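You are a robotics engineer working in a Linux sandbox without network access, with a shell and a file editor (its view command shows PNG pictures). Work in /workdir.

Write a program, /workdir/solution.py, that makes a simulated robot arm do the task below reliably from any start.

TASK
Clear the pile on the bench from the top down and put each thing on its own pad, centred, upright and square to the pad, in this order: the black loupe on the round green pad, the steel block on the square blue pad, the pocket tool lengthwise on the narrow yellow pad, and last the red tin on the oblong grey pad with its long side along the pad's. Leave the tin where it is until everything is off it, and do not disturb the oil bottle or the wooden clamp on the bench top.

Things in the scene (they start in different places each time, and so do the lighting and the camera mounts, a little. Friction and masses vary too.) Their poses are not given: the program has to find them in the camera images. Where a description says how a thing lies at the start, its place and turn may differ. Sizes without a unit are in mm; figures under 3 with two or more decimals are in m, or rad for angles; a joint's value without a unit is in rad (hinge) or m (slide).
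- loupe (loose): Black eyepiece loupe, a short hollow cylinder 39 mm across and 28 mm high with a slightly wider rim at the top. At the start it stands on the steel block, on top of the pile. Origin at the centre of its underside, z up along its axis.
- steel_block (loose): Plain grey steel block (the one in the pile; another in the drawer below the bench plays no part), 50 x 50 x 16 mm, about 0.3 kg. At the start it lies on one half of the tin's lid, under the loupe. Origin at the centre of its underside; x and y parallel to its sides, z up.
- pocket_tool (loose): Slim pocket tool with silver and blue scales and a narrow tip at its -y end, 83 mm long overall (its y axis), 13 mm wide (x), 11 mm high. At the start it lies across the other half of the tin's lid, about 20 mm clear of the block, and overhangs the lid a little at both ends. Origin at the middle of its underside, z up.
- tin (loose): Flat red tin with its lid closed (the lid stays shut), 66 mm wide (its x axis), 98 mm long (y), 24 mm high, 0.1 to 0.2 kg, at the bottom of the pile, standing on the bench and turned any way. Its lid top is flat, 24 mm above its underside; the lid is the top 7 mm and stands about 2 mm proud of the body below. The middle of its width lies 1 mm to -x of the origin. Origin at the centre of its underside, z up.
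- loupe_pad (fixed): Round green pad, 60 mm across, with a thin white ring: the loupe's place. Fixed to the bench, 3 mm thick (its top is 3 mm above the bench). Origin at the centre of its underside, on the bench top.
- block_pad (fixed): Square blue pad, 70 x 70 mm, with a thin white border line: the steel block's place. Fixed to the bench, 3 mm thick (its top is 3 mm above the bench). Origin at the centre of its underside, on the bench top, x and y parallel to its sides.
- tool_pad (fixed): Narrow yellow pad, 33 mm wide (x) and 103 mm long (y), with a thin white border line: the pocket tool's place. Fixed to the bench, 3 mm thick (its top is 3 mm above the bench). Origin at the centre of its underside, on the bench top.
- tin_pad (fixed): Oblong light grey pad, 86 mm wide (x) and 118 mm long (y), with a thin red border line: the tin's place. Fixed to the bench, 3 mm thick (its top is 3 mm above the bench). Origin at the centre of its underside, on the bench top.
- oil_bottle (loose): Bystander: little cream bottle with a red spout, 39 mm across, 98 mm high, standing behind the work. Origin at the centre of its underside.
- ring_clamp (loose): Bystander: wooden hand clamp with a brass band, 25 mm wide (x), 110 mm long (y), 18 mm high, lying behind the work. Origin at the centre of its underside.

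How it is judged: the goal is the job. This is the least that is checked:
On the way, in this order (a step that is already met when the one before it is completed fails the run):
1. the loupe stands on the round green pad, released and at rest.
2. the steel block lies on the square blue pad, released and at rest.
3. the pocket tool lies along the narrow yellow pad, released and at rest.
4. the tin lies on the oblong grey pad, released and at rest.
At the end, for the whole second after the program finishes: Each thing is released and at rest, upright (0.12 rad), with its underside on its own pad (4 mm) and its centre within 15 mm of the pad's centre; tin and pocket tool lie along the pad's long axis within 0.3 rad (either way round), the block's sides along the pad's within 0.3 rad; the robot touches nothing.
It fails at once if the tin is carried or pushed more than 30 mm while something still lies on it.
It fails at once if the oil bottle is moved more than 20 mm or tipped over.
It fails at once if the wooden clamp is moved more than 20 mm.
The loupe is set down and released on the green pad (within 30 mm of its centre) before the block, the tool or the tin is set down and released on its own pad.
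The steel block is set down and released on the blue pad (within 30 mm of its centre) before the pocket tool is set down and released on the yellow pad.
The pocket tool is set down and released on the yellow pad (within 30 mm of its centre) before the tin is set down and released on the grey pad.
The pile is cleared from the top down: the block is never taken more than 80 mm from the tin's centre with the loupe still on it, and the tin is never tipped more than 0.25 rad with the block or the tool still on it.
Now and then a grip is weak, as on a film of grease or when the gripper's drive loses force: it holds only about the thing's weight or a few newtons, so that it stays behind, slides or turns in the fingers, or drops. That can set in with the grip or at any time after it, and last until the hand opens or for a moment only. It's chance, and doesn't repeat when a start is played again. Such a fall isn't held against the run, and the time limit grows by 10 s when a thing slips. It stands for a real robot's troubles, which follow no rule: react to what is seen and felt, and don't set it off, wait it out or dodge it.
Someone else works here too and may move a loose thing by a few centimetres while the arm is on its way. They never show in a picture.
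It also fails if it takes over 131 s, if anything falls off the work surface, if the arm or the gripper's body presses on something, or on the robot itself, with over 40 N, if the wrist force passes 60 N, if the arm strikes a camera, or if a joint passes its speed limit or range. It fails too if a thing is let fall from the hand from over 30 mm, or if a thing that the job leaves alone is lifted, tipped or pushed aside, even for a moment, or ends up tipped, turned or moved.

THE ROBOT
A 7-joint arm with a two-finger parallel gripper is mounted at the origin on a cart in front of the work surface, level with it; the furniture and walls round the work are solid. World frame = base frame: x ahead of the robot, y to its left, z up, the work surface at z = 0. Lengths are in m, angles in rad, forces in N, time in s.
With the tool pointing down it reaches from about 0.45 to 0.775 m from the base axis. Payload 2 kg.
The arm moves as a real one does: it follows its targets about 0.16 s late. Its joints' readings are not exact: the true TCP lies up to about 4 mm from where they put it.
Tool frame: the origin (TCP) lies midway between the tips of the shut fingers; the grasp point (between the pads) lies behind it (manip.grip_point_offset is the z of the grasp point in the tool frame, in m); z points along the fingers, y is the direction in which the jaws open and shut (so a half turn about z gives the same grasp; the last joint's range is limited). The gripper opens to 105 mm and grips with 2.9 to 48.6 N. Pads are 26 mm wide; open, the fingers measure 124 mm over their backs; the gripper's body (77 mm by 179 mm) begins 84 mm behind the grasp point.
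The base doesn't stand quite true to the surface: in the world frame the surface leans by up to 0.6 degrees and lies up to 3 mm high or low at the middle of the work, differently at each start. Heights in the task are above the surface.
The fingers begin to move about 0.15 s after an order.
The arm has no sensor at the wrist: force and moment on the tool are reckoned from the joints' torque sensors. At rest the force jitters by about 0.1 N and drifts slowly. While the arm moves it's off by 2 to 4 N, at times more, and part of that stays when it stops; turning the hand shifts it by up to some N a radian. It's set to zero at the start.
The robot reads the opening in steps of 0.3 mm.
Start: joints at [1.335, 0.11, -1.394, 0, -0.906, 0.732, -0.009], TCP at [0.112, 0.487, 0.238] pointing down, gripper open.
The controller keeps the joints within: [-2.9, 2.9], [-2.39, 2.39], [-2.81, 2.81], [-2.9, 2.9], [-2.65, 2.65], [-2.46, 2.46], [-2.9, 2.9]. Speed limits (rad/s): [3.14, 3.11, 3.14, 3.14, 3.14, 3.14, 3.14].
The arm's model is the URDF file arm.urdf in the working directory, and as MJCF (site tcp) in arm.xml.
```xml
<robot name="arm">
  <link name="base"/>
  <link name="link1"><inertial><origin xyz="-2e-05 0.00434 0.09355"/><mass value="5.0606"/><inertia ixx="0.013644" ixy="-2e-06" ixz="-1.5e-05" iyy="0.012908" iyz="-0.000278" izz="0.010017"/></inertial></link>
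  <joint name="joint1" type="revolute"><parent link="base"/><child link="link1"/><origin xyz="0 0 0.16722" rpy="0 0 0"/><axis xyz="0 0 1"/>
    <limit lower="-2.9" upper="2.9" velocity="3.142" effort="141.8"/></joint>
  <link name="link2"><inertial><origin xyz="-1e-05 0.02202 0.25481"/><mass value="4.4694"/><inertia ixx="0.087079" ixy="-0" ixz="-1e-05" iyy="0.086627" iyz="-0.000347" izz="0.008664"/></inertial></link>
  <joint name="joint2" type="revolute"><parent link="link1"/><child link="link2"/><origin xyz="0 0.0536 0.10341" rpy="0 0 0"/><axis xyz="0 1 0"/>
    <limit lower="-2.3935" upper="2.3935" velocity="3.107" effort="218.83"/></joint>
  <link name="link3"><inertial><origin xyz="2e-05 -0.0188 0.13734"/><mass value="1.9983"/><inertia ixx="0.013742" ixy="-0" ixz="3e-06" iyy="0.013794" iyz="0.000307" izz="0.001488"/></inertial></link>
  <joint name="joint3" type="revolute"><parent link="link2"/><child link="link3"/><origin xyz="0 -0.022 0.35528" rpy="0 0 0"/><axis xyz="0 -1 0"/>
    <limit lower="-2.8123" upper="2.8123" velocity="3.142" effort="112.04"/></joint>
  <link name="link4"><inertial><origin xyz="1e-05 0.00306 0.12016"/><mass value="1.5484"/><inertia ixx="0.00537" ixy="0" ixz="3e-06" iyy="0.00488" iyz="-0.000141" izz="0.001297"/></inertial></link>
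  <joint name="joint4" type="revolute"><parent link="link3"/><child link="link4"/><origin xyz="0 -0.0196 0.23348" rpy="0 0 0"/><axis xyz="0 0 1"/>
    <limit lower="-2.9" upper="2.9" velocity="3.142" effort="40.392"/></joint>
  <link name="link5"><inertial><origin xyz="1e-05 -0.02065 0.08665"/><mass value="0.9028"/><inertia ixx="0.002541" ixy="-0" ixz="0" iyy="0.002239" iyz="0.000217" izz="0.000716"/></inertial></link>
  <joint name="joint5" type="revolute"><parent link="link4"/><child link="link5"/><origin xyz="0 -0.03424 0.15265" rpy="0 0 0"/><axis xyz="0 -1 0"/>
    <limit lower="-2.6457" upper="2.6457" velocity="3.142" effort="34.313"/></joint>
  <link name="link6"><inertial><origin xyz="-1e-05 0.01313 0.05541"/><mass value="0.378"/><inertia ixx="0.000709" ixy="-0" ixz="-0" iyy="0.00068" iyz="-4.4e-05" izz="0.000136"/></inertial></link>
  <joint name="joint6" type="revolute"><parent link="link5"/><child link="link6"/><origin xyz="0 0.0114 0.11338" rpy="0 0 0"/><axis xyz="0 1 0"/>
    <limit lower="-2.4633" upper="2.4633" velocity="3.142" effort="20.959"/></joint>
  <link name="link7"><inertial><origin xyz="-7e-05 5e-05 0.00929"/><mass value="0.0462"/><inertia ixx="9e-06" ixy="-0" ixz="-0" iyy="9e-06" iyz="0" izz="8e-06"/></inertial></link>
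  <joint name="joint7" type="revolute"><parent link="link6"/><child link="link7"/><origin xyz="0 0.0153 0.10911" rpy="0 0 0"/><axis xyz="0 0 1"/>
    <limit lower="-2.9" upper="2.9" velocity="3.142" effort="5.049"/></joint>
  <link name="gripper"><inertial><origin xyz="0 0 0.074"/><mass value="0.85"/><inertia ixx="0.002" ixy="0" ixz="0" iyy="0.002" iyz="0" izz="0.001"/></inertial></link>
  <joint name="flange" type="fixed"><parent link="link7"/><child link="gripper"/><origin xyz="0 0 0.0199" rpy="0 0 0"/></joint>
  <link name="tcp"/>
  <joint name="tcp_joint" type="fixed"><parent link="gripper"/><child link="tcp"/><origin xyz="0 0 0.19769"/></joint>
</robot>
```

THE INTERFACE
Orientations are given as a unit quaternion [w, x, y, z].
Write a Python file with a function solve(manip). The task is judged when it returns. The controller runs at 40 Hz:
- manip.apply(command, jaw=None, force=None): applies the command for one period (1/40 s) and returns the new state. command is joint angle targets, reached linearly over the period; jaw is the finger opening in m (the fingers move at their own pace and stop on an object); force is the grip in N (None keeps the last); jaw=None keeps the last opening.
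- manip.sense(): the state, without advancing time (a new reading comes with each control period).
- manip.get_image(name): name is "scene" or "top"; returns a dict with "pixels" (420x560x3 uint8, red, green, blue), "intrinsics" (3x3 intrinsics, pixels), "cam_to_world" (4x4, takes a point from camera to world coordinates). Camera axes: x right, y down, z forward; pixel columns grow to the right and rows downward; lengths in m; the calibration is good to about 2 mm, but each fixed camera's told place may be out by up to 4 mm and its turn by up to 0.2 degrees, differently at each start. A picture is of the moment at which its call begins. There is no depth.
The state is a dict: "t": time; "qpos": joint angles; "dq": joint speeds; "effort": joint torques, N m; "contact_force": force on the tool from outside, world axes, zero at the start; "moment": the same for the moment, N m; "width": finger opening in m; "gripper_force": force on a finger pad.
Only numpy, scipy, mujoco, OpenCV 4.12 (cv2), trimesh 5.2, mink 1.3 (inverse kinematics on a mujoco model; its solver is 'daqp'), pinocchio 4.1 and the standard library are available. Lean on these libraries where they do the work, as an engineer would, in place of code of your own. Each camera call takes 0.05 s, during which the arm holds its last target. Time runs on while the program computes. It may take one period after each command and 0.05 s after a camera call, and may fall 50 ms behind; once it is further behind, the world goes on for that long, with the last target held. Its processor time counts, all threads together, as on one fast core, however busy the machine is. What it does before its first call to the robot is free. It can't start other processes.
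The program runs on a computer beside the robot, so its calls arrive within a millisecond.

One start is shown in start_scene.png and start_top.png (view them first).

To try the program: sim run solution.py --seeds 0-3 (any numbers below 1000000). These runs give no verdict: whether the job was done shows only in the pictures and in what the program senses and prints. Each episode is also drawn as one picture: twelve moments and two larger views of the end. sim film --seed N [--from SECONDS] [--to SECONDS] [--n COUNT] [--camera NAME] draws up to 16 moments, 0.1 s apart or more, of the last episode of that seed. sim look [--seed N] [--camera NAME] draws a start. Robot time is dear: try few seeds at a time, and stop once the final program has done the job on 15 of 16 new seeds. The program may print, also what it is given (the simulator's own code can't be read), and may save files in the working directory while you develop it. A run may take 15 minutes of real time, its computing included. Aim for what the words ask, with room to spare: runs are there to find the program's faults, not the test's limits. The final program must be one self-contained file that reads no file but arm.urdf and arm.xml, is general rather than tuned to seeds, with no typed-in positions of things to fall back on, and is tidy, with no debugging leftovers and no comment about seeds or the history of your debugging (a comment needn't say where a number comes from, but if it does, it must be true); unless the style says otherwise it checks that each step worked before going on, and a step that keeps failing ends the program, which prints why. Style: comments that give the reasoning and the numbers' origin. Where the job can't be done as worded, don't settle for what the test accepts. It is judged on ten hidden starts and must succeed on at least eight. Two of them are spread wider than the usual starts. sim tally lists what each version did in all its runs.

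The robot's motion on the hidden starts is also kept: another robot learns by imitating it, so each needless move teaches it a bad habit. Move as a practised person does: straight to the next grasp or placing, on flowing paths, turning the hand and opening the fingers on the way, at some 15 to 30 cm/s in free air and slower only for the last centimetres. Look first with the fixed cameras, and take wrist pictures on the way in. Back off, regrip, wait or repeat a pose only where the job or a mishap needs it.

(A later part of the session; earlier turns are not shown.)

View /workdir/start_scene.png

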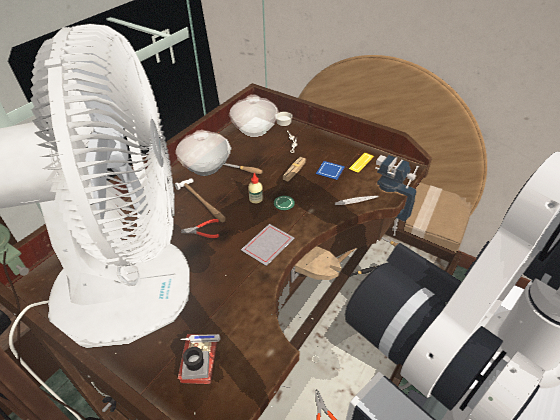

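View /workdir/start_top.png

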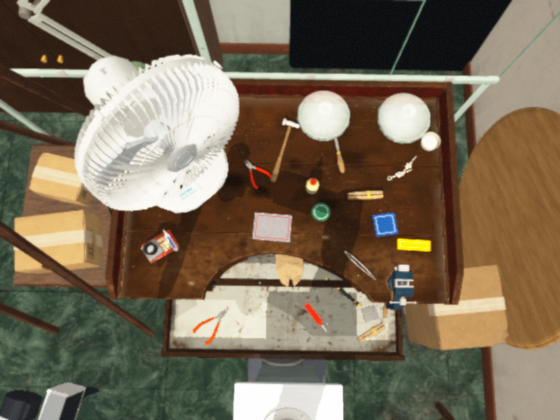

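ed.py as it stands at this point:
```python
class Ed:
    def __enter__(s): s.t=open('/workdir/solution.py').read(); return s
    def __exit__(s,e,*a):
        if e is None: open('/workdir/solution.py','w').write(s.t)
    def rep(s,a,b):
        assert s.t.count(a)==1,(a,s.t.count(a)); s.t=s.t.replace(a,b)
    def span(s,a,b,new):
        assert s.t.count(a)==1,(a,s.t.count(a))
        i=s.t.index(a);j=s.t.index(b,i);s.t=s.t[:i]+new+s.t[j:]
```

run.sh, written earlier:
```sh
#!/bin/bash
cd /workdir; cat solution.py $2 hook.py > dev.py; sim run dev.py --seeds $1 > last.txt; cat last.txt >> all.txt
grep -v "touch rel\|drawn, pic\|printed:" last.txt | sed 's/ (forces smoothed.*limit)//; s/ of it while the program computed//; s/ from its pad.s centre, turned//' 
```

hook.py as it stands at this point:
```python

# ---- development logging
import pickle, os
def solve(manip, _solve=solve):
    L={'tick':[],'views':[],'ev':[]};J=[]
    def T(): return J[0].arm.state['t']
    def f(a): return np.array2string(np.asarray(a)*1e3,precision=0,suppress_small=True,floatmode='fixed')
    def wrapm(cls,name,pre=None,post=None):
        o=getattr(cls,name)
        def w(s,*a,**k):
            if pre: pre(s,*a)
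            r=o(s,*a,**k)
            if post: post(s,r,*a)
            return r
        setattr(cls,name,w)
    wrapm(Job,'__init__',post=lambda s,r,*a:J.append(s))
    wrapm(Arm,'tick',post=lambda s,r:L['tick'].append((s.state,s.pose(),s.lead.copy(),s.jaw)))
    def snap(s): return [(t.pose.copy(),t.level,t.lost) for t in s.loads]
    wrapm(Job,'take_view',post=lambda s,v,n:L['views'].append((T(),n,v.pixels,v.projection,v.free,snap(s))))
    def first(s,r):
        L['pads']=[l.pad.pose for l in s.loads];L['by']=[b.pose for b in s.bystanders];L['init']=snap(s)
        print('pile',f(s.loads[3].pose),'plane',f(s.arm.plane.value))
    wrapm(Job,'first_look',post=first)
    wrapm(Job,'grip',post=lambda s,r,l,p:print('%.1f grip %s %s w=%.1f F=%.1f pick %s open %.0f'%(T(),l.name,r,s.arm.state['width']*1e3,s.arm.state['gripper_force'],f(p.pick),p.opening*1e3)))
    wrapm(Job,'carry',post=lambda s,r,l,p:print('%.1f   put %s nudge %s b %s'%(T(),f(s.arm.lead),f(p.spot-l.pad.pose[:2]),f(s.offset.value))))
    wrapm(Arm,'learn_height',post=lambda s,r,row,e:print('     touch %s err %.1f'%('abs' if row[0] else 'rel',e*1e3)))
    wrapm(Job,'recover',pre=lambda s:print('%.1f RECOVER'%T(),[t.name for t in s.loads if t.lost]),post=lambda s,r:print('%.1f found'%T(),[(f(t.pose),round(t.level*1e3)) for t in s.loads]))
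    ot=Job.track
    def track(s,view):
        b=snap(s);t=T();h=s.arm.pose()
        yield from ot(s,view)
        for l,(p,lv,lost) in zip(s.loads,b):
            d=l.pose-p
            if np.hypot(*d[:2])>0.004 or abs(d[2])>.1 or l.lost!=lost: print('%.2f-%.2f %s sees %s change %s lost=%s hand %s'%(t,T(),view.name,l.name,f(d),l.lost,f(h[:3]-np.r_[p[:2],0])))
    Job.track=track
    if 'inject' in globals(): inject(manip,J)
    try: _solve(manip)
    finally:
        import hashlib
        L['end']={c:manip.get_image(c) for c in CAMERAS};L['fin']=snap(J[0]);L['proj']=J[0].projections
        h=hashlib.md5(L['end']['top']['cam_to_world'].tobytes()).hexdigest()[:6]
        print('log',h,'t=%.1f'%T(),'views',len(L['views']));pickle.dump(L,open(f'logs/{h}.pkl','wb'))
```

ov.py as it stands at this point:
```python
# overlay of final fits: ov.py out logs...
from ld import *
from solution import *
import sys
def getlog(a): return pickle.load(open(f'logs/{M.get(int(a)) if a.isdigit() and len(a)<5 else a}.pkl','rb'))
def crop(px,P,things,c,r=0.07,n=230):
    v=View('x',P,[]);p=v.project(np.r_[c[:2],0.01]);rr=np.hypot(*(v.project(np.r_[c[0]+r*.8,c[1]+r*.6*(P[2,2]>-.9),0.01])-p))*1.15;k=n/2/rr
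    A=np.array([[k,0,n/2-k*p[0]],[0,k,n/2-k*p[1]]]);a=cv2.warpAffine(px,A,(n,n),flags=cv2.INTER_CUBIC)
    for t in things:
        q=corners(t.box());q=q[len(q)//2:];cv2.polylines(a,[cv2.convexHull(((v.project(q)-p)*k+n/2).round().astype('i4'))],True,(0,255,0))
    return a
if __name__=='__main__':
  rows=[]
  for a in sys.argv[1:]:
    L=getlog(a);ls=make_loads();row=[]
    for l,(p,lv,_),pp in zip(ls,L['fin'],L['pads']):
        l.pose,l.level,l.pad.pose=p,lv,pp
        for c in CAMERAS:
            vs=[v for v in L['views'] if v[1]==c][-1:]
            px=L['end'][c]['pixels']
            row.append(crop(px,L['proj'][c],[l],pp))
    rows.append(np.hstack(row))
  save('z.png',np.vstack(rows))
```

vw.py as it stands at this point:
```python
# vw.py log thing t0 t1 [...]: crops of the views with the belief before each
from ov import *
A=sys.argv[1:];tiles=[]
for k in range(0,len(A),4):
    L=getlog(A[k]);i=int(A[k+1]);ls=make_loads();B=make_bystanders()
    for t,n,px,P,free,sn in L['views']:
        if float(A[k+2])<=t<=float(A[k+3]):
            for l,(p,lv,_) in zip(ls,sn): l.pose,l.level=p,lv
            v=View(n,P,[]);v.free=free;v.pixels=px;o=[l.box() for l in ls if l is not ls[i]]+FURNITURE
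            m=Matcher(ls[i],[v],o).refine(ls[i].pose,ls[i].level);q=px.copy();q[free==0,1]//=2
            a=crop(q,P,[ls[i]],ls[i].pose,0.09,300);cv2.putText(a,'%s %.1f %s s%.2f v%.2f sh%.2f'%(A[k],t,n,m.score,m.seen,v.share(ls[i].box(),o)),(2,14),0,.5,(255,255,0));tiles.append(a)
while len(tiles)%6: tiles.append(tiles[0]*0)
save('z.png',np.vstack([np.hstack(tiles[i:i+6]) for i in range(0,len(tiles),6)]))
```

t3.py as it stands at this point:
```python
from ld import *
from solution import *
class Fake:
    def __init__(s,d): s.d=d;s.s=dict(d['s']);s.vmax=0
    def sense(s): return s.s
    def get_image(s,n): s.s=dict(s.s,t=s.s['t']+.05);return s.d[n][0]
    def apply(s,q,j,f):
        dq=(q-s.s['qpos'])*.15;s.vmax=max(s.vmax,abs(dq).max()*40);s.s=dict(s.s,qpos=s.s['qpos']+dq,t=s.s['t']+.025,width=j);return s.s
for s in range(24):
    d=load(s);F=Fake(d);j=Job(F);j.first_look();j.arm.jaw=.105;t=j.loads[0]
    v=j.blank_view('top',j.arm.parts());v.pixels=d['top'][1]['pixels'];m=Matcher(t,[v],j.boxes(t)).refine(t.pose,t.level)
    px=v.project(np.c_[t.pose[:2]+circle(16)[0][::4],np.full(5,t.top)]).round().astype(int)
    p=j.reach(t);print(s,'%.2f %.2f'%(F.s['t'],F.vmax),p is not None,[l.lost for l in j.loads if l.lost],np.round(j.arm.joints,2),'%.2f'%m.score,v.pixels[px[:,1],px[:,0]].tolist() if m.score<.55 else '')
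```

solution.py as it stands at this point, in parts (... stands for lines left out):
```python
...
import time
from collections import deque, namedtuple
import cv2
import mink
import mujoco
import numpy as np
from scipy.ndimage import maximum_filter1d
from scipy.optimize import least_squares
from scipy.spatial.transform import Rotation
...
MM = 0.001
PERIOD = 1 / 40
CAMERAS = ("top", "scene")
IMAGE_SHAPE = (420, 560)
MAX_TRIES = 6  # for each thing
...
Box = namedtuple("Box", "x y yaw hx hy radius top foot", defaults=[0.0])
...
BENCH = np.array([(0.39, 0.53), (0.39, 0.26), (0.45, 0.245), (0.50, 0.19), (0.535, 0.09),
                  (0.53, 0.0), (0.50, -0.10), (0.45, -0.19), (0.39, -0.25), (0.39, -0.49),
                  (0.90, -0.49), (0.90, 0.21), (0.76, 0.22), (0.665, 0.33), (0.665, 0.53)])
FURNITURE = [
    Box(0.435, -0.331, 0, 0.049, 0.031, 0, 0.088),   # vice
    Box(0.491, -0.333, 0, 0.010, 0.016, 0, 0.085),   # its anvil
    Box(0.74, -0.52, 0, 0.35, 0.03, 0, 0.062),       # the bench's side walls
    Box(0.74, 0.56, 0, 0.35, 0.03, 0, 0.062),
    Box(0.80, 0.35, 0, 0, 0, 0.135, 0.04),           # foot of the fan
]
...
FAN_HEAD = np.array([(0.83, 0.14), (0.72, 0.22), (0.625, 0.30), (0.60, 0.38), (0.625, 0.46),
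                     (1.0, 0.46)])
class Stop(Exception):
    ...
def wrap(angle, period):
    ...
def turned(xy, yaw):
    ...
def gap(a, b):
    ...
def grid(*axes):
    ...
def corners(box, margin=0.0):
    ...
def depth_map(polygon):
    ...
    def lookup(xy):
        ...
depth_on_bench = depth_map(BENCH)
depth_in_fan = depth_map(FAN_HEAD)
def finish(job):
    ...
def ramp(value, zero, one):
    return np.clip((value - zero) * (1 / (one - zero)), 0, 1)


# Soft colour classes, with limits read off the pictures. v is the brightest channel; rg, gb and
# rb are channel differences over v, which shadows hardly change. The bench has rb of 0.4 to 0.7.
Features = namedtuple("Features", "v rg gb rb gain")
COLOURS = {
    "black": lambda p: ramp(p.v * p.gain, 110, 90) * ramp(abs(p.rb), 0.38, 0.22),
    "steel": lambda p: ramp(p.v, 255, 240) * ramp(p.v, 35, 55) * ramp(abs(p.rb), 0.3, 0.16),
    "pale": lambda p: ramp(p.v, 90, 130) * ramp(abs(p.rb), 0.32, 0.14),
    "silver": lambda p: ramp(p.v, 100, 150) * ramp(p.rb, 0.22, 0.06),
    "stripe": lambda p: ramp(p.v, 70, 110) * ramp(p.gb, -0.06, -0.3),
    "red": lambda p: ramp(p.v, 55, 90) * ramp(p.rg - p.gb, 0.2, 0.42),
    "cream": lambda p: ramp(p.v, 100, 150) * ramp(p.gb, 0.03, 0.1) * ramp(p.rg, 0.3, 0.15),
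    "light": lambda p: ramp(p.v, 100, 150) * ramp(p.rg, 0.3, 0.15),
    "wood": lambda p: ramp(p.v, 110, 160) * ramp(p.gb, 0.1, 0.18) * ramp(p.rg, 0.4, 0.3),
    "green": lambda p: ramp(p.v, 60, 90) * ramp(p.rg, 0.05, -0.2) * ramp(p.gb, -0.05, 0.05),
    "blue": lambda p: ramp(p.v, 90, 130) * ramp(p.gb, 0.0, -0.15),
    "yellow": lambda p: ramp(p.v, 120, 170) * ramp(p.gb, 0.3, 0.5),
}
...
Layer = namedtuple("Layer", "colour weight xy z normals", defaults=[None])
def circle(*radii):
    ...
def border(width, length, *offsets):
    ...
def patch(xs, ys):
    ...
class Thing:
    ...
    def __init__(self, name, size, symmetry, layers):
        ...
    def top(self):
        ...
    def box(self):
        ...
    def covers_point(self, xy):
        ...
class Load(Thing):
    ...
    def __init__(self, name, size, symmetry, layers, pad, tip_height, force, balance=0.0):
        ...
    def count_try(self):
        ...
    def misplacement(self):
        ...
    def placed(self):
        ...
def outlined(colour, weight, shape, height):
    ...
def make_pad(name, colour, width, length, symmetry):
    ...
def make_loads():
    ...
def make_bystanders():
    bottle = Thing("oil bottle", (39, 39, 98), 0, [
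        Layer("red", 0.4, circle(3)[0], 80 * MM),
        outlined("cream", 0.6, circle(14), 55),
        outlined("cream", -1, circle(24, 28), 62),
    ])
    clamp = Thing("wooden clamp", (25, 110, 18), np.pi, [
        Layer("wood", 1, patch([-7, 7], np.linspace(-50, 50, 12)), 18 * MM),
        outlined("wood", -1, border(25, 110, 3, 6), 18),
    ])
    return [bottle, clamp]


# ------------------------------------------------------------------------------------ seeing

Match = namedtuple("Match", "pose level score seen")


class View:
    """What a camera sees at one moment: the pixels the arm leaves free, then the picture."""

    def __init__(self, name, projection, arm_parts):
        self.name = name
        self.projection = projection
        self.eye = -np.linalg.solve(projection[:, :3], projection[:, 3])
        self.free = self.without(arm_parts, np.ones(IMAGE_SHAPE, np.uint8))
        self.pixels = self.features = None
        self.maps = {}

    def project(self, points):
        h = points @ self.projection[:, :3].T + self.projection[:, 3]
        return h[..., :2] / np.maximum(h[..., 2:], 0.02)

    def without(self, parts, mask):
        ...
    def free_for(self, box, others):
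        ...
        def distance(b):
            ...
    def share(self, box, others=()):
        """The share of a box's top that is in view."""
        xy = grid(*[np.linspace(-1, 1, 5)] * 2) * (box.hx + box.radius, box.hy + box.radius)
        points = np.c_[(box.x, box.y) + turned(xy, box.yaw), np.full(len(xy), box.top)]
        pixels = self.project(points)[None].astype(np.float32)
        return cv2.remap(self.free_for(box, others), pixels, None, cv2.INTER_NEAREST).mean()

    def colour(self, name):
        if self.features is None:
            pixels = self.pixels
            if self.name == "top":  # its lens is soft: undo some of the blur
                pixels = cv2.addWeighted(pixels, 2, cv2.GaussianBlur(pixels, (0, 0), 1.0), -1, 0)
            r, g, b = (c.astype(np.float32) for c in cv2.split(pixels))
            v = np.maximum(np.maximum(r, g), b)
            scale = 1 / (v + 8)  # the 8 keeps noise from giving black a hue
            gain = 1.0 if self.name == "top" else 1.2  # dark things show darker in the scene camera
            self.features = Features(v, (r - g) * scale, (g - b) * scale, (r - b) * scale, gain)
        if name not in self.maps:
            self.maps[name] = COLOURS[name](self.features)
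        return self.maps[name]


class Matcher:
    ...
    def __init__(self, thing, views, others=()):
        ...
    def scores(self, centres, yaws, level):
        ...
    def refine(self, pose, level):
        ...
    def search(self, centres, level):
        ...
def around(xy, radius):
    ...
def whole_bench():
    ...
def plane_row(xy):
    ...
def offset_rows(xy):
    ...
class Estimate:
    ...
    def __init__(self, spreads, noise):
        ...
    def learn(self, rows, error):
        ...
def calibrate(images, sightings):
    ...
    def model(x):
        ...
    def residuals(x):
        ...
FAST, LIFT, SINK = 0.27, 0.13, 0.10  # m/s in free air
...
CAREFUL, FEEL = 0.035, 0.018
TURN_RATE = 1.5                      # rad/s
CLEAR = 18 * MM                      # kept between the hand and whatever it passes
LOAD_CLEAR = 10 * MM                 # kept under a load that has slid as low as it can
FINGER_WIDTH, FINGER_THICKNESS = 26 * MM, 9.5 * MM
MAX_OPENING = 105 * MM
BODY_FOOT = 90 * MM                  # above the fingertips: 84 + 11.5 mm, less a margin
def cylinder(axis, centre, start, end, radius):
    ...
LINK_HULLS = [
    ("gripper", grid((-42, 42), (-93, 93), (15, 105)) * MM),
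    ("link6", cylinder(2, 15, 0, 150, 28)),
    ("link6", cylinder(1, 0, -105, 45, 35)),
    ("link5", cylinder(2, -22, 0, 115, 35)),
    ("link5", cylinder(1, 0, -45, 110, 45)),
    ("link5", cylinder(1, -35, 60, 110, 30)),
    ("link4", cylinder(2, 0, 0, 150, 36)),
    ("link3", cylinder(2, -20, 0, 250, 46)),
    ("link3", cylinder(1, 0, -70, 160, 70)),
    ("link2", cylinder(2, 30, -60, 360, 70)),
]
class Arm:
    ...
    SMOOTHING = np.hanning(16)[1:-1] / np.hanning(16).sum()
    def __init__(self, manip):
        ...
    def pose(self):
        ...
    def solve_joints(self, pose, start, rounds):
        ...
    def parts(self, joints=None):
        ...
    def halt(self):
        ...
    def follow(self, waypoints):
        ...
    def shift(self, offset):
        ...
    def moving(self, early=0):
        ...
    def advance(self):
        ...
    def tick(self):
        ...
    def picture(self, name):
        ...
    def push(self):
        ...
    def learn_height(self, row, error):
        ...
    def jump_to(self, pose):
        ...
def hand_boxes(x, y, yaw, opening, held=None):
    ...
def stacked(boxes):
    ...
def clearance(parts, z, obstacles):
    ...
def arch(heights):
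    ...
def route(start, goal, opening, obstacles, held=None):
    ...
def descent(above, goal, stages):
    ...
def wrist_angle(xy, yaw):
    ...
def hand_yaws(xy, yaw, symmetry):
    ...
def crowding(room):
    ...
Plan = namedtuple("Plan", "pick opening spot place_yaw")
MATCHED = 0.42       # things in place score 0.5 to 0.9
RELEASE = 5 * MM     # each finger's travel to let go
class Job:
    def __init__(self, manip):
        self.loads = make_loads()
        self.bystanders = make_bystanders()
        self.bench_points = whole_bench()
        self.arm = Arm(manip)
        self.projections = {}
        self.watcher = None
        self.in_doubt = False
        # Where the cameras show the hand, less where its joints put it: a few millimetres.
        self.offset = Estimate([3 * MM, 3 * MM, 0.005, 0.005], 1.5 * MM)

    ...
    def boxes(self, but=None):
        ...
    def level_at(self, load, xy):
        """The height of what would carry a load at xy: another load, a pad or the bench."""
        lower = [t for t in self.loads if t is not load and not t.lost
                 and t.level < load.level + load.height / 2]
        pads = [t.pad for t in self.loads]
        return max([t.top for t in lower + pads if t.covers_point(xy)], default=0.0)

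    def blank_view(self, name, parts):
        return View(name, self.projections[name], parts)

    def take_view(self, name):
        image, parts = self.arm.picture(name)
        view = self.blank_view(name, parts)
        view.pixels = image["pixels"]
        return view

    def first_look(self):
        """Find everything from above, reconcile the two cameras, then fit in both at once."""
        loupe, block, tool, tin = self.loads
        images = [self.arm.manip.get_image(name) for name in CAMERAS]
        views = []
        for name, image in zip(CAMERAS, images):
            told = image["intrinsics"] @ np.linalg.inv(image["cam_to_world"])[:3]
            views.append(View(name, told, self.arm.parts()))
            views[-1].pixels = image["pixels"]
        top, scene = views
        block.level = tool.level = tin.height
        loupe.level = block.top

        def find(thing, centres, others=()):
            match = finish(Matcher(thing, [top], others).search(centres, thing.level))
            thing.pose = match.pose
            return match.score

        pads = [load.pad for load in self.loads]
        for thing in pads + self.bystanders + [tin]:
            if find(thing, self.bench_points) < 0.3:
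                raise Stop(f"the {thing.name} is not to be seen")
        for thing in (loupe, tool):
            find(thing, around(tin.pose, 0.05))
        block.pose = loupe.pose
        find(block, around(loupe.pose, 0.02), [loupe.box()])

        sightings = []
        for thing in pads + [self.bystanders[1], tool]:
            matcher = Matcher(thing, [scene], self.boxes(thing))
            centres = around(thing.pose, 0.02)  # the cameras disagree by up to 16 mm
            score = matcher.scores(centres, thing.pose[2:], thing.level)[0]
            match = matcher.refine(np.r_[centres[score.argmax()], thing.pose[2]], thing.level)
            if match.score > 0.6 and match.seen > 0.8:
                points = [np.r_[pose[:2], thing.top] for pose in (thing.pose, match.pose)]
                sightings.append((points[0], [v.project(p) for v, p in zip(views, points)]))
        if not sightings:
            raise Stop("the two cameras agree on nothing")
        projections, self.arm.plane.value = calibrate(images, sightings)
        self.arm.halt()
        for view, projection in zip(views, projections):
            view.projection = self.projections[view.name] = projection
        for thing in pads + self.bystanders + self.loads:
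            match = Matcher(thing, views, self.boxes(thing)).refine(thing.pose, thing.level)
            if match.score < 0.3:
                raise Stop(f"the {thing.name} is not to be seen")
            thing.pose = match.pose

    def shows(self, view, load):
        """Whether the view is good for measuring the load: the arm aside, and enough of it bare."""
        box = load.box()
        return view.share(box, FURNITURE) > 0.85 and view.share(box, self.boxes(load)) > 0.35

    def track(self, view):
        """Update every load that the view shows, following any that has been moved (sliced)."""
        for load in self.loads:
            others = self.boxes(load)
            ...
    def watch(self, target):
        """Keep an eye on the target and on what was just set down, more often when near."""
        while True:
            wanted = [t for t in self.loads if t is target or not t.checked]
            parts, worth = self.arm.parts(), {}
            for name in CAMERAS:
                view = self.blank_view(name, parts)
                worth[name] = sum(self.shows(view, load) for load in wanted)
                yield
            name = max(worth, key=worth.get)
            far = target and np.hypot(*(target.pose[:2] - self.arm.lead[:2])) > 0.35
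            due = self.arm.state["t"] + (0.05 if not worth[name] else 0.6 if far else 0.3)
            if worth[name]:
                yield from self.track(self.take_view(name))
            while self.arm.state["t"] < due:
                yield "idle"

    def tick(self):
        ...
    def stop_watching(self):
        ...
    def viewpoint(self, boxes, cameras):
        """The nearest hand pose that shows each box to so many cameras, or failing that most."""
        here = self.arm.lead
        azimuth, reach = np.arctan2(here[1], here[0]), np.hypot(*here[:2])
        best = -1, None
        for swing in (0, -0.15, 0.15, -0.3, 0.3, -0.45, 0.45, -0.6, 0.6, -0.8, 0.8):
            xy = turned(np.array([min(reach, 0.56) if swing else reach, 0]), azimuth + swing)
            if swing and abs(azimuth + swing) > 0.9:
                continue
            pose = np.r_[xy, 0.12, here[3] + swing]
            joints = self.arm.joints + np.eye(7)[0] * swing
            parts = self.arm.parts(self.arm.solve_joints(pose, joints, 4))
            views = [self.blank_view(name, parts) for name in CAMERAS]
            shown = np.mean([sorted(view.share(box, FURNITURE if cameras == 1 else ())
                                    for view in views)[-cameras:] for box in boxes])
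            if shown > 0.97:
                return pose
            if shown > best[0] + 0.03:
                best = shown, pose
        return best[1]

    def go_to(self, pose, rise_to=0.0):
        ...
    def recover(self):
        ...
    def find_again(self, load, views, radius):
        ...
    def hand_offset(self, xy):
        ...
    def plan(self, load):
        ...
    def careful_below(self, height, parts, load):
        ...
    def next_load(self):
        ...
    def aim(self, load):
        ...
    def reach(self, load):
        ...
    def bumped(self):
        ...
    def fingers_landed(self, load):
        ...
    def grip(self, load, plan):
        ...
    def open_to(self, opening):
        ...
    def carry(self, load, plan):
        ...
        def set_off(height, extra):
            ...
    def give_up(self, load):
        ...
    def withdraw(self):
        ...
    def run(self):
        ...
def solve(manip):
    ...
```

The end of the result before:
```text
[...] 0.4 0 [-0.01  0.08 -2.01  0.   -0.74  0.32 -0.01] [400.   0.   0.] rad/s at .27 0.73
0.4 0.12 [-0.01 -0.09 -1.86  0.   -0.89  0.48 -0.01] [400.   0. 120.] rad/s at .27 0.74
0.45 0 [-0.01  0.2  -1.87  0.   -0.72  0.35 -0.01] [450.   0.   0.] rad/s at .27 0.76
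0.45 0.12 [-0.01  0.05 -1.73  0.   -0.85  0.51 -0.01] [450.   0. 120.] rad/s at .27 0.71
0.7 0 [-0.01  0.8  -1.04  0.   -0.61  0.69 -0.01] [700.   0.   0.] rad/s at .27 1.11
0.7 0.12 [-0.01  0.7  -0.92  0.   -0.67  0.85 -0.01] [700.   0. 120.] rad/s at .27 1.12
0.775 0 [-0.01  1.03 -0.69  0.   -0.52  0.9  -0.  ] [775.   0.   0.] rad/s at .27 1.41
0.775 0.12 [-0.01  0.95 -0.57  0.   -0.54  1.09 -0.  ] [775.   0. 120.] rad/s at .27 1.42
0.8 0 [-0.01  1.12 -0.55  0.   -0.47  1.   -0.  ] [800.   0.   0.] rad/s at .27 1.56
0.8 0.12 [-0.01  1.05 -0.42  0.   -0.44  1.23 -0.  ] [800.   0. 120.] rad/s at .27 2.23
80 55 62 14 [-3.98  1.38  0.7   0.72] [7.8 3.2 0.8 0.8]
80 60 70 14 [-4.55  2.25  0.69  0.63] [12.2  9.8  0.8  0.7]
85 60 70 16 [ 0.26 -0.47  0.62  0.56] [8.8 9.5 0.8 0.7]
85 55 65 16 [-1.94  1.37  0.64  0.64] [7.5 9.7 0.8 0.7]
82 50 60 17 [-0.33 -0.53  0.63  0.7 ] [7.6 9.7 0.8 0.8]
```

```bash
cd /workdir; python - <<'E'
from ed import Ed
with Ed() as e:
    e.rep('''        Layer("red", 0.4, circle(3)[0], 80 * MM),
        outlined("cream", 0.6, circle(14), 55),
        outlined("cream", -1, circle(24, 28), 62),''','''        Layer("red", 0.4, circle(3)[0], 82 * MM),
        outlined("cream", 0.6, circle(16), 50),
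        outlined("cream", -1, circle(23, 27), 60),''')
    e.rep('ramp(p.v, 110, 160) * ramp(p.gb, 0.1, 0.18) * ramp(p.rg, 0.4, 0.3)','ramp(p.v, 100, 200) * ramp(p.gb, 0.04, 0.12) * ramp(p.rg, 0.4, 0.25)')
    e.rep('''    def __init__(self, name, projection, arm_parts):
        self.name = name
        self.projection = projection
        self.eye = -np.linalg.solve(projection[:, :3], projection[:, 3])
        self.free = self.without(arm_parts, np.ones(IMAGE_SHAPE, np.uint8))
        self.pixels = self.features = None
''','''    def __init__(self, camera, arm_parts, pixels=None):
        self.name, self.projection, self.balance = camera
        self.eye = -np.linalg.solve(self.projection[:, :3], self.projection[:, 3])
        self.free = self.without(arm_parts, np.ones(IMAGE_SHAPE, np.uint8))
        self.pixels = pixels
        self.features = None
''')
    e.rep('''Match = namedtuple''','''# projection: from points above the bench to pixels; balance: channel gains that make grey neutral.
Camera = namedtuple("Camera", "name projection balance")
Match = namedtuple''')
    e.rep('''(c.astype(np.float32) for c in cv2.split(pixels))''','''(c * np.float32(k) for c, k in zip(cv2.split(pixels), self.balance))''')
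    e.rep('''    def colour(self, name):''','''    def white_balance(self, grey):
        """Channel gains that take the light's tint off a thing known to be grey."""
        xy = grey.pose[:2] + patch(*[np.linspace(-20, 20, 7)] * 2)
        u, v = np.round(self.project(np.c_[xy, np.full(len(xy), grey.top)])).astype(int).T
        tint = np.median(self.pixels[v.clip(0, IMAGE_SHAPE[0] - 1), u], axis=0) + 1
        return np.clip(tint.mean() / tint, 0.85, 1.15)

    def colour(self, name):''')
    e.span('    def blank_view','    def shows(','''    def take_view(self, name):
        image, parts = self.arm.picture(name)
        return View(self.cameras[name], parts, image["pixels"])

    def first_look(self):
        """Find everything from above, reconcile the two cameras, then fit in both at once."""
        loupe, block, tool, tin = self.loads
        pads = [load.pad for load in self.loads]
        block.level = tool.level = tin.height
        loupe.level = block.top
        images = [self.arm.manip.get_image(name) for name in CAMERAS]
        cameras = [Camera(name, image["intrinsics"] @ np.linalg.inv(image["cam_to_world"])[:3],
                          np.ones(3)) for name, image in zip(CAMERAS, images)]

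        def look():
            parts = self.arm.parts()
            return [View(camera, parts, image["pixels"]) for camera, image in zip(cameras, images)]

        def accept(thing, match):
            if match.score < MATCHED / 2:
                raise Stop(f"the {thing.name} is not to be seen")
            thing.pose = match.pose

        def find(thing, centres, others=()):
            accept(thing, finish(Matcher(thing, views[:1], others).search(centres, thing.level)))

        views = look()
        find(tin.pad, self.bench_points)
        cameras = [camera._replace(balance=view.white_balance(tin.pad))
                   for camera, view in zip(cameras, views)]
        views = look()
        for thing in pads[:3] + self.bystanders + [tin]:
            find(thing, self.bench_points)
        for thing in (loupe, tool):
            find(thing, around(tin.pose, 0.055))
        block.pose = loupe.pose
        find(block, around(loupe.pose, 0.02), [loupe.box()])

        sightings = []
        for thing in pads + [self.bystanders[1], tool]:  # flat, so their height is beyond doubt
            matcher = Matcher(thing, views[1:], self.boxes(thing))
            centres = around(thing.pose, 0.024)  # the cameras have disagreed by up to 16 mm
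            score = matcher.scores(centres, thing.pose[2:], thing.level)[0]
            match = matcher.refine(np.r_[centres[score.argmax()], thing.pose[2]], thing.level)
            if match.score > 0.6 and match.seen > 0.8:
                points = [np.r_[pose[:2], thing.top] for pose in (thing.pose, match.pose)]
                sightings.append((points[0], [v.project(p) for v, p in zip(views, points)]))
        if not sightings:
            raise Stop("the two cameras agree on nothing")
        projections, self.arm.plane.value = calibrate(images, sightings)
        self.arm.halt()
        for view, projection in zip(views, projections):
            view.projection = projection
            self.cameras[view.name] = Camera(view.name, projection, view.balance)
        for thing in pads + self.bystanders + self.loads:
            accept(thing, Matcher(thing, views, self.boxes(thing)).refine(thing.pose, thing.level))

''')
    e.rep('self.projections = {}','self.cameras = {}')
    e.rep('self.blank_view(name, parts)\n','View(self.cameras[name], parts)\n')
    e.rep('[self.blank_view(name, parts) for name in CAMERAS]','[View(camera, parts) for camera in self.cameras.values()]')
E
sed -i "s/L\['proj'\]=J\[0\].projections/L['proj']={n:c.projection for n,c in J[0].cameras.items()}/" hook.py
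sed -i "s/View('x',P,\[\])/View(Camera('x',P,np.ones(3)),[])/" ov.py; sed -i "s/View(n,P,\[\])/View(Camera(n,P,np.ones(3)),[])/" vw.py
sed -i "s/j.blank_view('top',/View(j.cameras['top'],/" t3.py t4.py; sed -i '/^a=ref/,$d' t4.py; python t4.py;  python t3.py >o.txt && grep -c True o.txt && ./run.sh 10-13,15-18
```

```text
dark [1.4 1.5 0.8 1.6 1.8 2.1 1.4 1.3 5.1 6.6] [0.85 0.81 0.68 0.72 0.64 0.52 0.69 0.68 0.52 0.51] []
bright [  2.    2.6   3.5   1.1   3.2   3.5  21.6   1.6   2.5 396.8] [0.79 0.61 0.51 0.65 0.42 0.19 0.24 0.63 0.59 0.56] [(5, 'the steel block is not to be seen')]
warm [0.1 0.1 0.1 0.3 0.1 0.7 0.5 0.4 0.3 0.5] [0.79 0.67 0.58 0.64 0.66 0.57 0.77 0.67 0.55 0.59] []
cool [  2.6   1.7   4.    2.2   1.4   1.4   1.3   1.3   2.  396.2] [0.79 0.66 0.29 0.65 0.65 0.58 0.61 0.68 0.55 0.59] []
haze [  3.3   2.2   3.7   3.7   3.5   2.    2.2   2.2   1.4 621.6] [0.8  0.64 0.42 0.62 0.61 0.64 0.74 0.66 0.58 0.48] []
24
seed 10: ran (50.75 s, 0.8 s)
  peaks: {'wrist_N': 25.06, 'joint_speed': 0.55}
    pile [ 465.  395. 1988.] plane [-0.  3. 10.]
    3.5 grip loupe True w=37.9 F=15.0 pick [ 486.  406.   49. 2356.] open 71
    6.1   put [ 546.  251.   12. 2094.] nudge [0. 0.] b [0. 0. 0. 0.]
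    8.3 grip steel block True w=49.8 F=30.0 pick [ 487.  407.   32. 1971.] open 82
    the grip on the steel block is weak
    8.6   put [ 487.  407.   32. 1971.] nudge [0. 0.] b [ 1. -1.  0. -1.]
    8.9 grip steel block True w=49.8 F=30.0 pick [ 487.  407.   32. 1971.] open 82
    12.9   put [ 686. -224.   12.  228.] nudge [0. 0.] b [ 1. -1.  0. -1.]
    14.72-14.82 top sees steel block change [-0.  4. -7.] lost=False hand [-130.  316.   50.]
    15.04-15.14 scene sees steel block change [ 5. -2. 23.] lost=False hand [-163.  392.   52.]
         touch abs err 2.6
    17.5 grip pocket tool True w=12.4 F=19.9 pick [428. 390.  26. 463.] open 45
    the grip on the pocket tool is weak
    17.8   put [429. 390.  26. 463.] nudge [-6. -2.] b [ 2.  1.  3. -2.]
    18.1 grip pocket tool True w=12.4 F=20.0 pick [428. 390.  26. 463.] open 45
    22.9   put [ 561. -349.    7.  302.] nudge [-6. -2.] b [ 2.  1.  3. -2.]
    22.89-23.02 top sees steel block change [ -5.   2. -21.] lost=False hand [-131. -127.    6.]
    28.0 grip tin True w=63.8 F=25.0 pick [ 462.  396.    9. 2029.] open 98
    31.3   put [ 657.   32.   12. 2895.] nudge [0. 0.] b [ 2.  1.  3. -2.]
    32.57-32.74 scene sees tin change [ 4. -7. 36.] lost=False hand [ -2.  -0. 103.]
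    33.8 RECOVER ['pocket tool']
    34.1 found [('[ 547.  250. -262.]', 3), ('[  687.  -220. -1349.]', 3), ('[ 652. -233.  248.]', 3), ('[ 663.   25. 2931.]', 3)]
    the fingers have met something above the pocket tool
    36.1 RECOVER ['pocket tool']
    38.13-38.13 top sees tin change [ -3.   4. -32.] lost=False hand [-210. -355.  120.]
    38.1 found [('[ 547.  250. -262.]', 3), ('[  687.  -220. -1351.]', 3), ('[ 669. -191. 4983.]', 0), ('[ 660.   29. 2889.]', 3)]
    39.37-39.47 scene sees steel block change [ 5. -2. -7.] lost=False hand [-85. -14.  72.]
    39.37-39.47 scene sees tin change [ 3. -4. 20.] lost=False hand [ -58. -263.   72.]
    the fingers have met something above the pocket tool
    40.2 RECOVER ['pocket tool']
    41.99-41.99 top sees tin change [ -3.   4. -21.] lost=False hand [-151. -255.  121.]
    42.0 found [('[ 547.  250. -262.]', 3), ('[  691.  -221. -1351.]', 3), ('[ 674. -190. 1740.]', 0), ('[ 660.   29. 2890.]', 3)]
    42.92-43.00 scene sees tin change [ 3. -4. 20.] lost=False hand [ -63. -239.   79.]
    the fingers have met something above the pocket tool
    43.8 RECOVER ['pocket tool']
    45.58-45.58 top sees tin change [ -3.   4. -17.] lost=False hand [-151. -257.  121.]
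    45.6 found [('[ 547.  250. -262.]', 3), ('[  692.  -221. -1358.]', 3), ('[ 673. -190. 1742.]', 0), ('[ 660.   29. 2893.]', 3)]
    46.50-46.60 scene sees steel block change [ 3. -3. 26.] lost=False hand [-95.  10.  79.]
    46.50-46.60 scene sees tin change [ 3. -4. 23.] lost=False hand [ -63. -239.   79.]
    the fingers have met something above the pocket tool
    47.4 RECOVER ['pocket tool']
    49.15-49.15 top sees steel block change [ -3.   3. -37.] lost=False hand [-183.   -7.  121.]
    49.15-49.15 top sees tin change [ -3.   4. -27.] lost=False hand [-151. -257.  121.]
    49.1 found [('[ 547.  250. -262.]', 3), ('[  692.  -221. -1356.]', 3), ('[ 674. -190. 1734.]', 0), ('[ 660.   29. 2888.]', 3)]
    stopped: the pocket tool is not on the yellow pad after 6 tries
    log 8a1a50 t=49.1 views 59
seed 11: stopped at 9.34 s: the arm or the gripper's body pressed on something with over 40 N (arm wrist1 on desk_fan_c26) (9.34 s, 0.28 s)
  peaks: {'wrist_N': 3.46, 'joint_speed': 0.19}
    pile [ 591. -346.  -10.] plane [-0.  1. -2.]
    5.8 grip loupe True w=37.6 F=15.0 pick [ 592. -320.   49. 1047.] open 71
seed 12: ran (25.85 s, 0.3 s)
  peaks: {'wrist_N': 15.01, 'joint_speed': 0.35}
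    pile [616. -22. 365.] plane [ 0.  1. -3.]
    4.7 grip loupe True w=37.9 F=15.0 pick [ 603.    1.   49. 1571.] open 71
    7.8   put [ 556. -301.   12. 1047.] nudge [0. 0.] b [0. 0. 0. 0.]
    10.4 grip steel block True w=49.8 F=30.0 pick [ 604.    3.   32. 2053.] open 68
    12.8   put [ 674. -160.   11. 1309.] nudge [0. 0.] b [-0. -1. -1.  1.]
         touch abs err 1.3
    15.5 grip pocket tool True w=12.4 F=20.0 pick [ 621.  -54.   26. 1982.] open 45
    17.9   put [ 622.  128.    5. 3107.] nudge [0. 0.] b [-0. -1. -1.  1.]
    20.1 grip tin True w=63.8 F=25.0 pick [ 616.  -19.    9. 3495.] open 98
    23.0   put [ 569.  264.   12. 2912.] nudge [0. 0.] b [ 1. -1.  1.  3.]
    loupe: 1.5 mm 0.00 rad
    steel block: 0.6 mm 0.05 rad
    pocket tool: 3.3 mm 0.00 rad
    tin: 3.9 mm 0.00 rad
    log 935757 t=24.4 views 23
seed 13: ran (31.92 s, 0.4 s)
  peaks: {'wrist_N': 16.24, 'joint_speed': 0.55}
    pile [589. 232. 417.] plane [-0. -0.  0.]
    4.1 grip loupe True w=37.6 F=15.0 pick [ 577.  250.   49. 2094.] open 71
    the grip on the loupe is weak
    4.5   put [ 577.  250.   49. 2094.] nudge [0. 0.] b [0. 0. 0. 0.]
    4.8 grip loupe True w=37.6 F=15.0 pick [ 577.  250.   49. 2094.] open 71
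    8.6   put [ 629. -130.    4. 1570.] nudge [0. 0.] b [0. 0. 0. 0.]
    the hand has met something in its way
    8.9 RECOVER ['steel block']
    10.5 found [('[ 629. -130. -524.]', 3), ('[578. 253. 387.]', 24), ('[ 602.  203. 1987.]', 24), ('[590. 232. 407.]', 0)]
    10.65-10.72 scene sees loupe change [ 2. -4.  0.] lost=False hand [  0.  -3. 120.]
    13.4 grip steel block True w=49.8 F=30.0 pick [ 578.  253.   32. 3531.] open 82
    17.3   put [ 610. -280.   10. 2977.] nudge [0. 0.] b [ 0. -3. -1.  1.]
         touch abs err 1.2
    21.3 grip pocket tool True w=12.4 F=20.0 pick [ 596.  203.   26. 1999.] open 45
    23.7   put [ 600.  -19.    5. 3069.] nudge [0. 0.] b [ 1. -3. -1.  1.]
    26.4 grip tin True w=63.8 F=25.0 pick [ 588.  236.    9. 3560.] open 98
    29.0   put [ 556.  396.   12. 3443.] nudge [0. 0.] b [ 2. -3.  0.  2.]
    29.95-30.02 scene sees tin change [ 4.  3. 12.] lost=False hand [-48. -49.  90.]
    loupe: 4.1 mm 0.00 rad
    steel block: 3.4 mm 0.01 rad
    pocket tool: 2.4 mm 0.00 rad
    tin: 5.3 mm 0.01 rad
    log b04c03 t=30.5 views 29
seed 15: ran (27.82 s, 0.22 s)
  peaks: {'wrist_N': 18.54, 'joint_speed': 0.59}
    pile [ 684.  -24. 2362.] plane [-0. -2.  6.]
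    4.9 grip loupe True w=37.6 F=15.0 pick [ 663.  -40.   49. 1571.] open 71
    8.1   put [ 592.  267.   12. 2094.] nudge [0. 0.] b [0. 0. 0. 0.]
    10.9 grip steel block True w=49.8 F=29.9 pick [ 664.  -41.   32. 2452.] open 82
    13.5   put [ 619. -300.   11. 1461.] nudge [0. 0.] b [1. 0. 5. 0.]
         touch abs err -1.5
    17.1 grip pocket tool True w=12.4 F=20.0 pick [711.  -6.  26. 730.] open 45
    19.4   put [ 591. -135.    6.  266.] nudge [0. 0.] b [ 1.  1.  5. -0.]
    21.8 grip tin True w=63.8 F=25.0 pick [ 681.  -24.    9. -795.] open 98
    25.0   put [ 464.  270.   12. -317.] nudge [0. 0.] b [ 1.  0.  5. -1.]
    loupe: 3.4 mm 0.00 rad
    steel block: 2.7 mm 0.00 rad
    pocket tool: 1.7 mm 0.00 rad
    tin: 3.5 mm 0.00 rad
    log 0f50d5 t=26.4 views 23
seed 16: ran (33.67 s, 0.24 s)
  peaks: {'wrist_N': 19.21, 'joint_speed': 0.24}
    pile [ 455.  389. 1194.] plane [-1. -1.  1.]
    3.5 grip loupe True w=37.6 F=15.0 pick [ 473.  381.   49. 2356.] open 71
    8.0   put [ 545. -326.   14. 1047.] nudge [0. 0.] b [0. 0. 0. 0.]
    9.22-9.39 scene sees tin change [ 3. -4. 42.] lost=False hand [  86. -669.  106.]
    9.82-10.02 top sees tin change [ -3.   4. -21.] lost=False hand [  68. -505.   97.]
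    11.04-11.22 scene sees tin change [ 3. -4. 30.] lost=False hand [  37. -181.   74.]
    12.7 grip steel block True w=49.8 F=30.0 pick [ 476.  380.   32. 1343.] open 82
    16.7   put [ 668. -244.   11. -113.] nudge [0. 0.] b [-1. -1.  1.  1.]
    18.59-18.74 top sees steel block change [5. 1. 6.] lost=False hand [-119.  339.   50.]
         touch abs err 3.9
    21.3 grip pocket tool True w=12.4 F=19.9 pick [ 429.  410.   26. 2708.] open 45
    24.6   put [ 554.  -19.    6. 3144.] nudge [0. 0.] b [ 3. -2.  0.  5.]
    27.9 grip tin True w=63.8 F=25.0 pick [ 455.  388.    9. 4364.] open 98
    30.8   put [ 640.  160.   12. 3156.] nudge [0. 0.] b [ 3. -2.  1.  6.]
    loupe: 3.1 mm 0.00 rad
    steel block: 6.4 mm 0.00 rad
    pocket tool: 1.0 mm 0.02 rad
    tin: 0.8 mm 0.01 rad
    log fb6aa7 t=32.3 views 27
seed 17: ran (27.31 s, 0.38 s)
  peaks: {'wrist_N': 14.46, 'joint_speed': 0.59}
    pile [622.  13. 728.] plane [ 0. -0.  3.]
    4.7 grip loupe True w=37.9 F=15.0 pick [ 606.   29.   49. 1571.] open 71
    7.8   put [ 588. -245.   12. 1047.] nudge [0. 0.] b [0. 0. 0. 0.]
    10.5 grip steel block True w=49.8 F=30.0 pick [606.  31.  32. 826.] open 82
    13.7   put [ 629. -319.   11.   74.] nudge [0. 0.] b [ 1.  1. -1. -1.]
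         touch abs err 1.6
    17.1 grip pocket tool True w=12.4 F=20.0 pick [ 636.  -16.   26. -876.] open 45
    19.3   put [ 667.  114.    6. -322.] nudge [0. 0.] b [ 2.  0. -1. -2.]
    21.7 grip tin True w=63.8 F=25.0 pick [620.  14.   9. 736.] open 98
    24.5   put [564. 279.  12. -96.] nudge [0. 0.] b [ 2.  0.  0. -1.]
    loupe: 1.0 mm 0.00 rad
    steel block: 2.2 mm 0.00 rad
    pocket tool: 1.7 mm 0.00 rad
    tin: 3.7 mm 0.01 rad
    log 171d20 t=25.9 views 26
seed 18: ran (30.37 s, 0.34 s)
  peaks: {'wrist_N': 23.18, 'joint_speed': 0.61}
    pile [ 599.  209. 1590.] plane [0. 0. 1.]
    4.1 grip loupe True w=37.6 F=15.0 pick [ 574.  211.   49. 1833.] open 71
    7.0   put [ 638.   70.    6. 1570.] nudge [0. 0.] b [0. 0. 0. 0.]
    the hand has met something in its way
    7.4 RECOVER ['steel block']
    9.1 found [('[ 638.   70. -262.]', 3), ('[575. 211.  35.]', 24), ('[ 629.  209. 3195.]', 24), ('[ 598.  210. 1578.]', 0)]
    9.32-9.42 scene sees loupe change [ 4. -1.  0.] lost=False hand [-78. -96. 120.]
    11.6 grip steel block True w=49.8 F=30.0 pick [ 575.  211.   32. 1603.] open 82
    15.1   put [ 580. -314.   11.   49.] nudge [0. 0.] b [ 0. -1. -5. -1.]
    16.64-16.77 top sees steel block change [-1.  5.  1.] lost=False hand [ 10. 267.  50.]
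         touch abs err 2.4
    19.2 grip pocket tool True w=12.4 F=19.9 pick [630. 203.  26.  49.] open 45
    21.6   put [ 504.  359.    6. -332.] nudge [0. 0.] b [ 2. -0. -1. -5.]
    24.4 grip tin True w=63.8 F=25.0 pick [ 596.  211.    9. 1587.] open 98
    27.5   put [ 674. -128.   12. -293.] nudge [0. 0.] b [ 2. -0.  1. -2.]
    loupe: 3.4 mm 0.00 rad
    steel block: 4.8 mm 0.01 rad
    pocket tool: 3.4 mm 0.00 rad
    tin: 2.8 mm 0.01 rad
    log c754cf t=29.0 views 27
8 run
```

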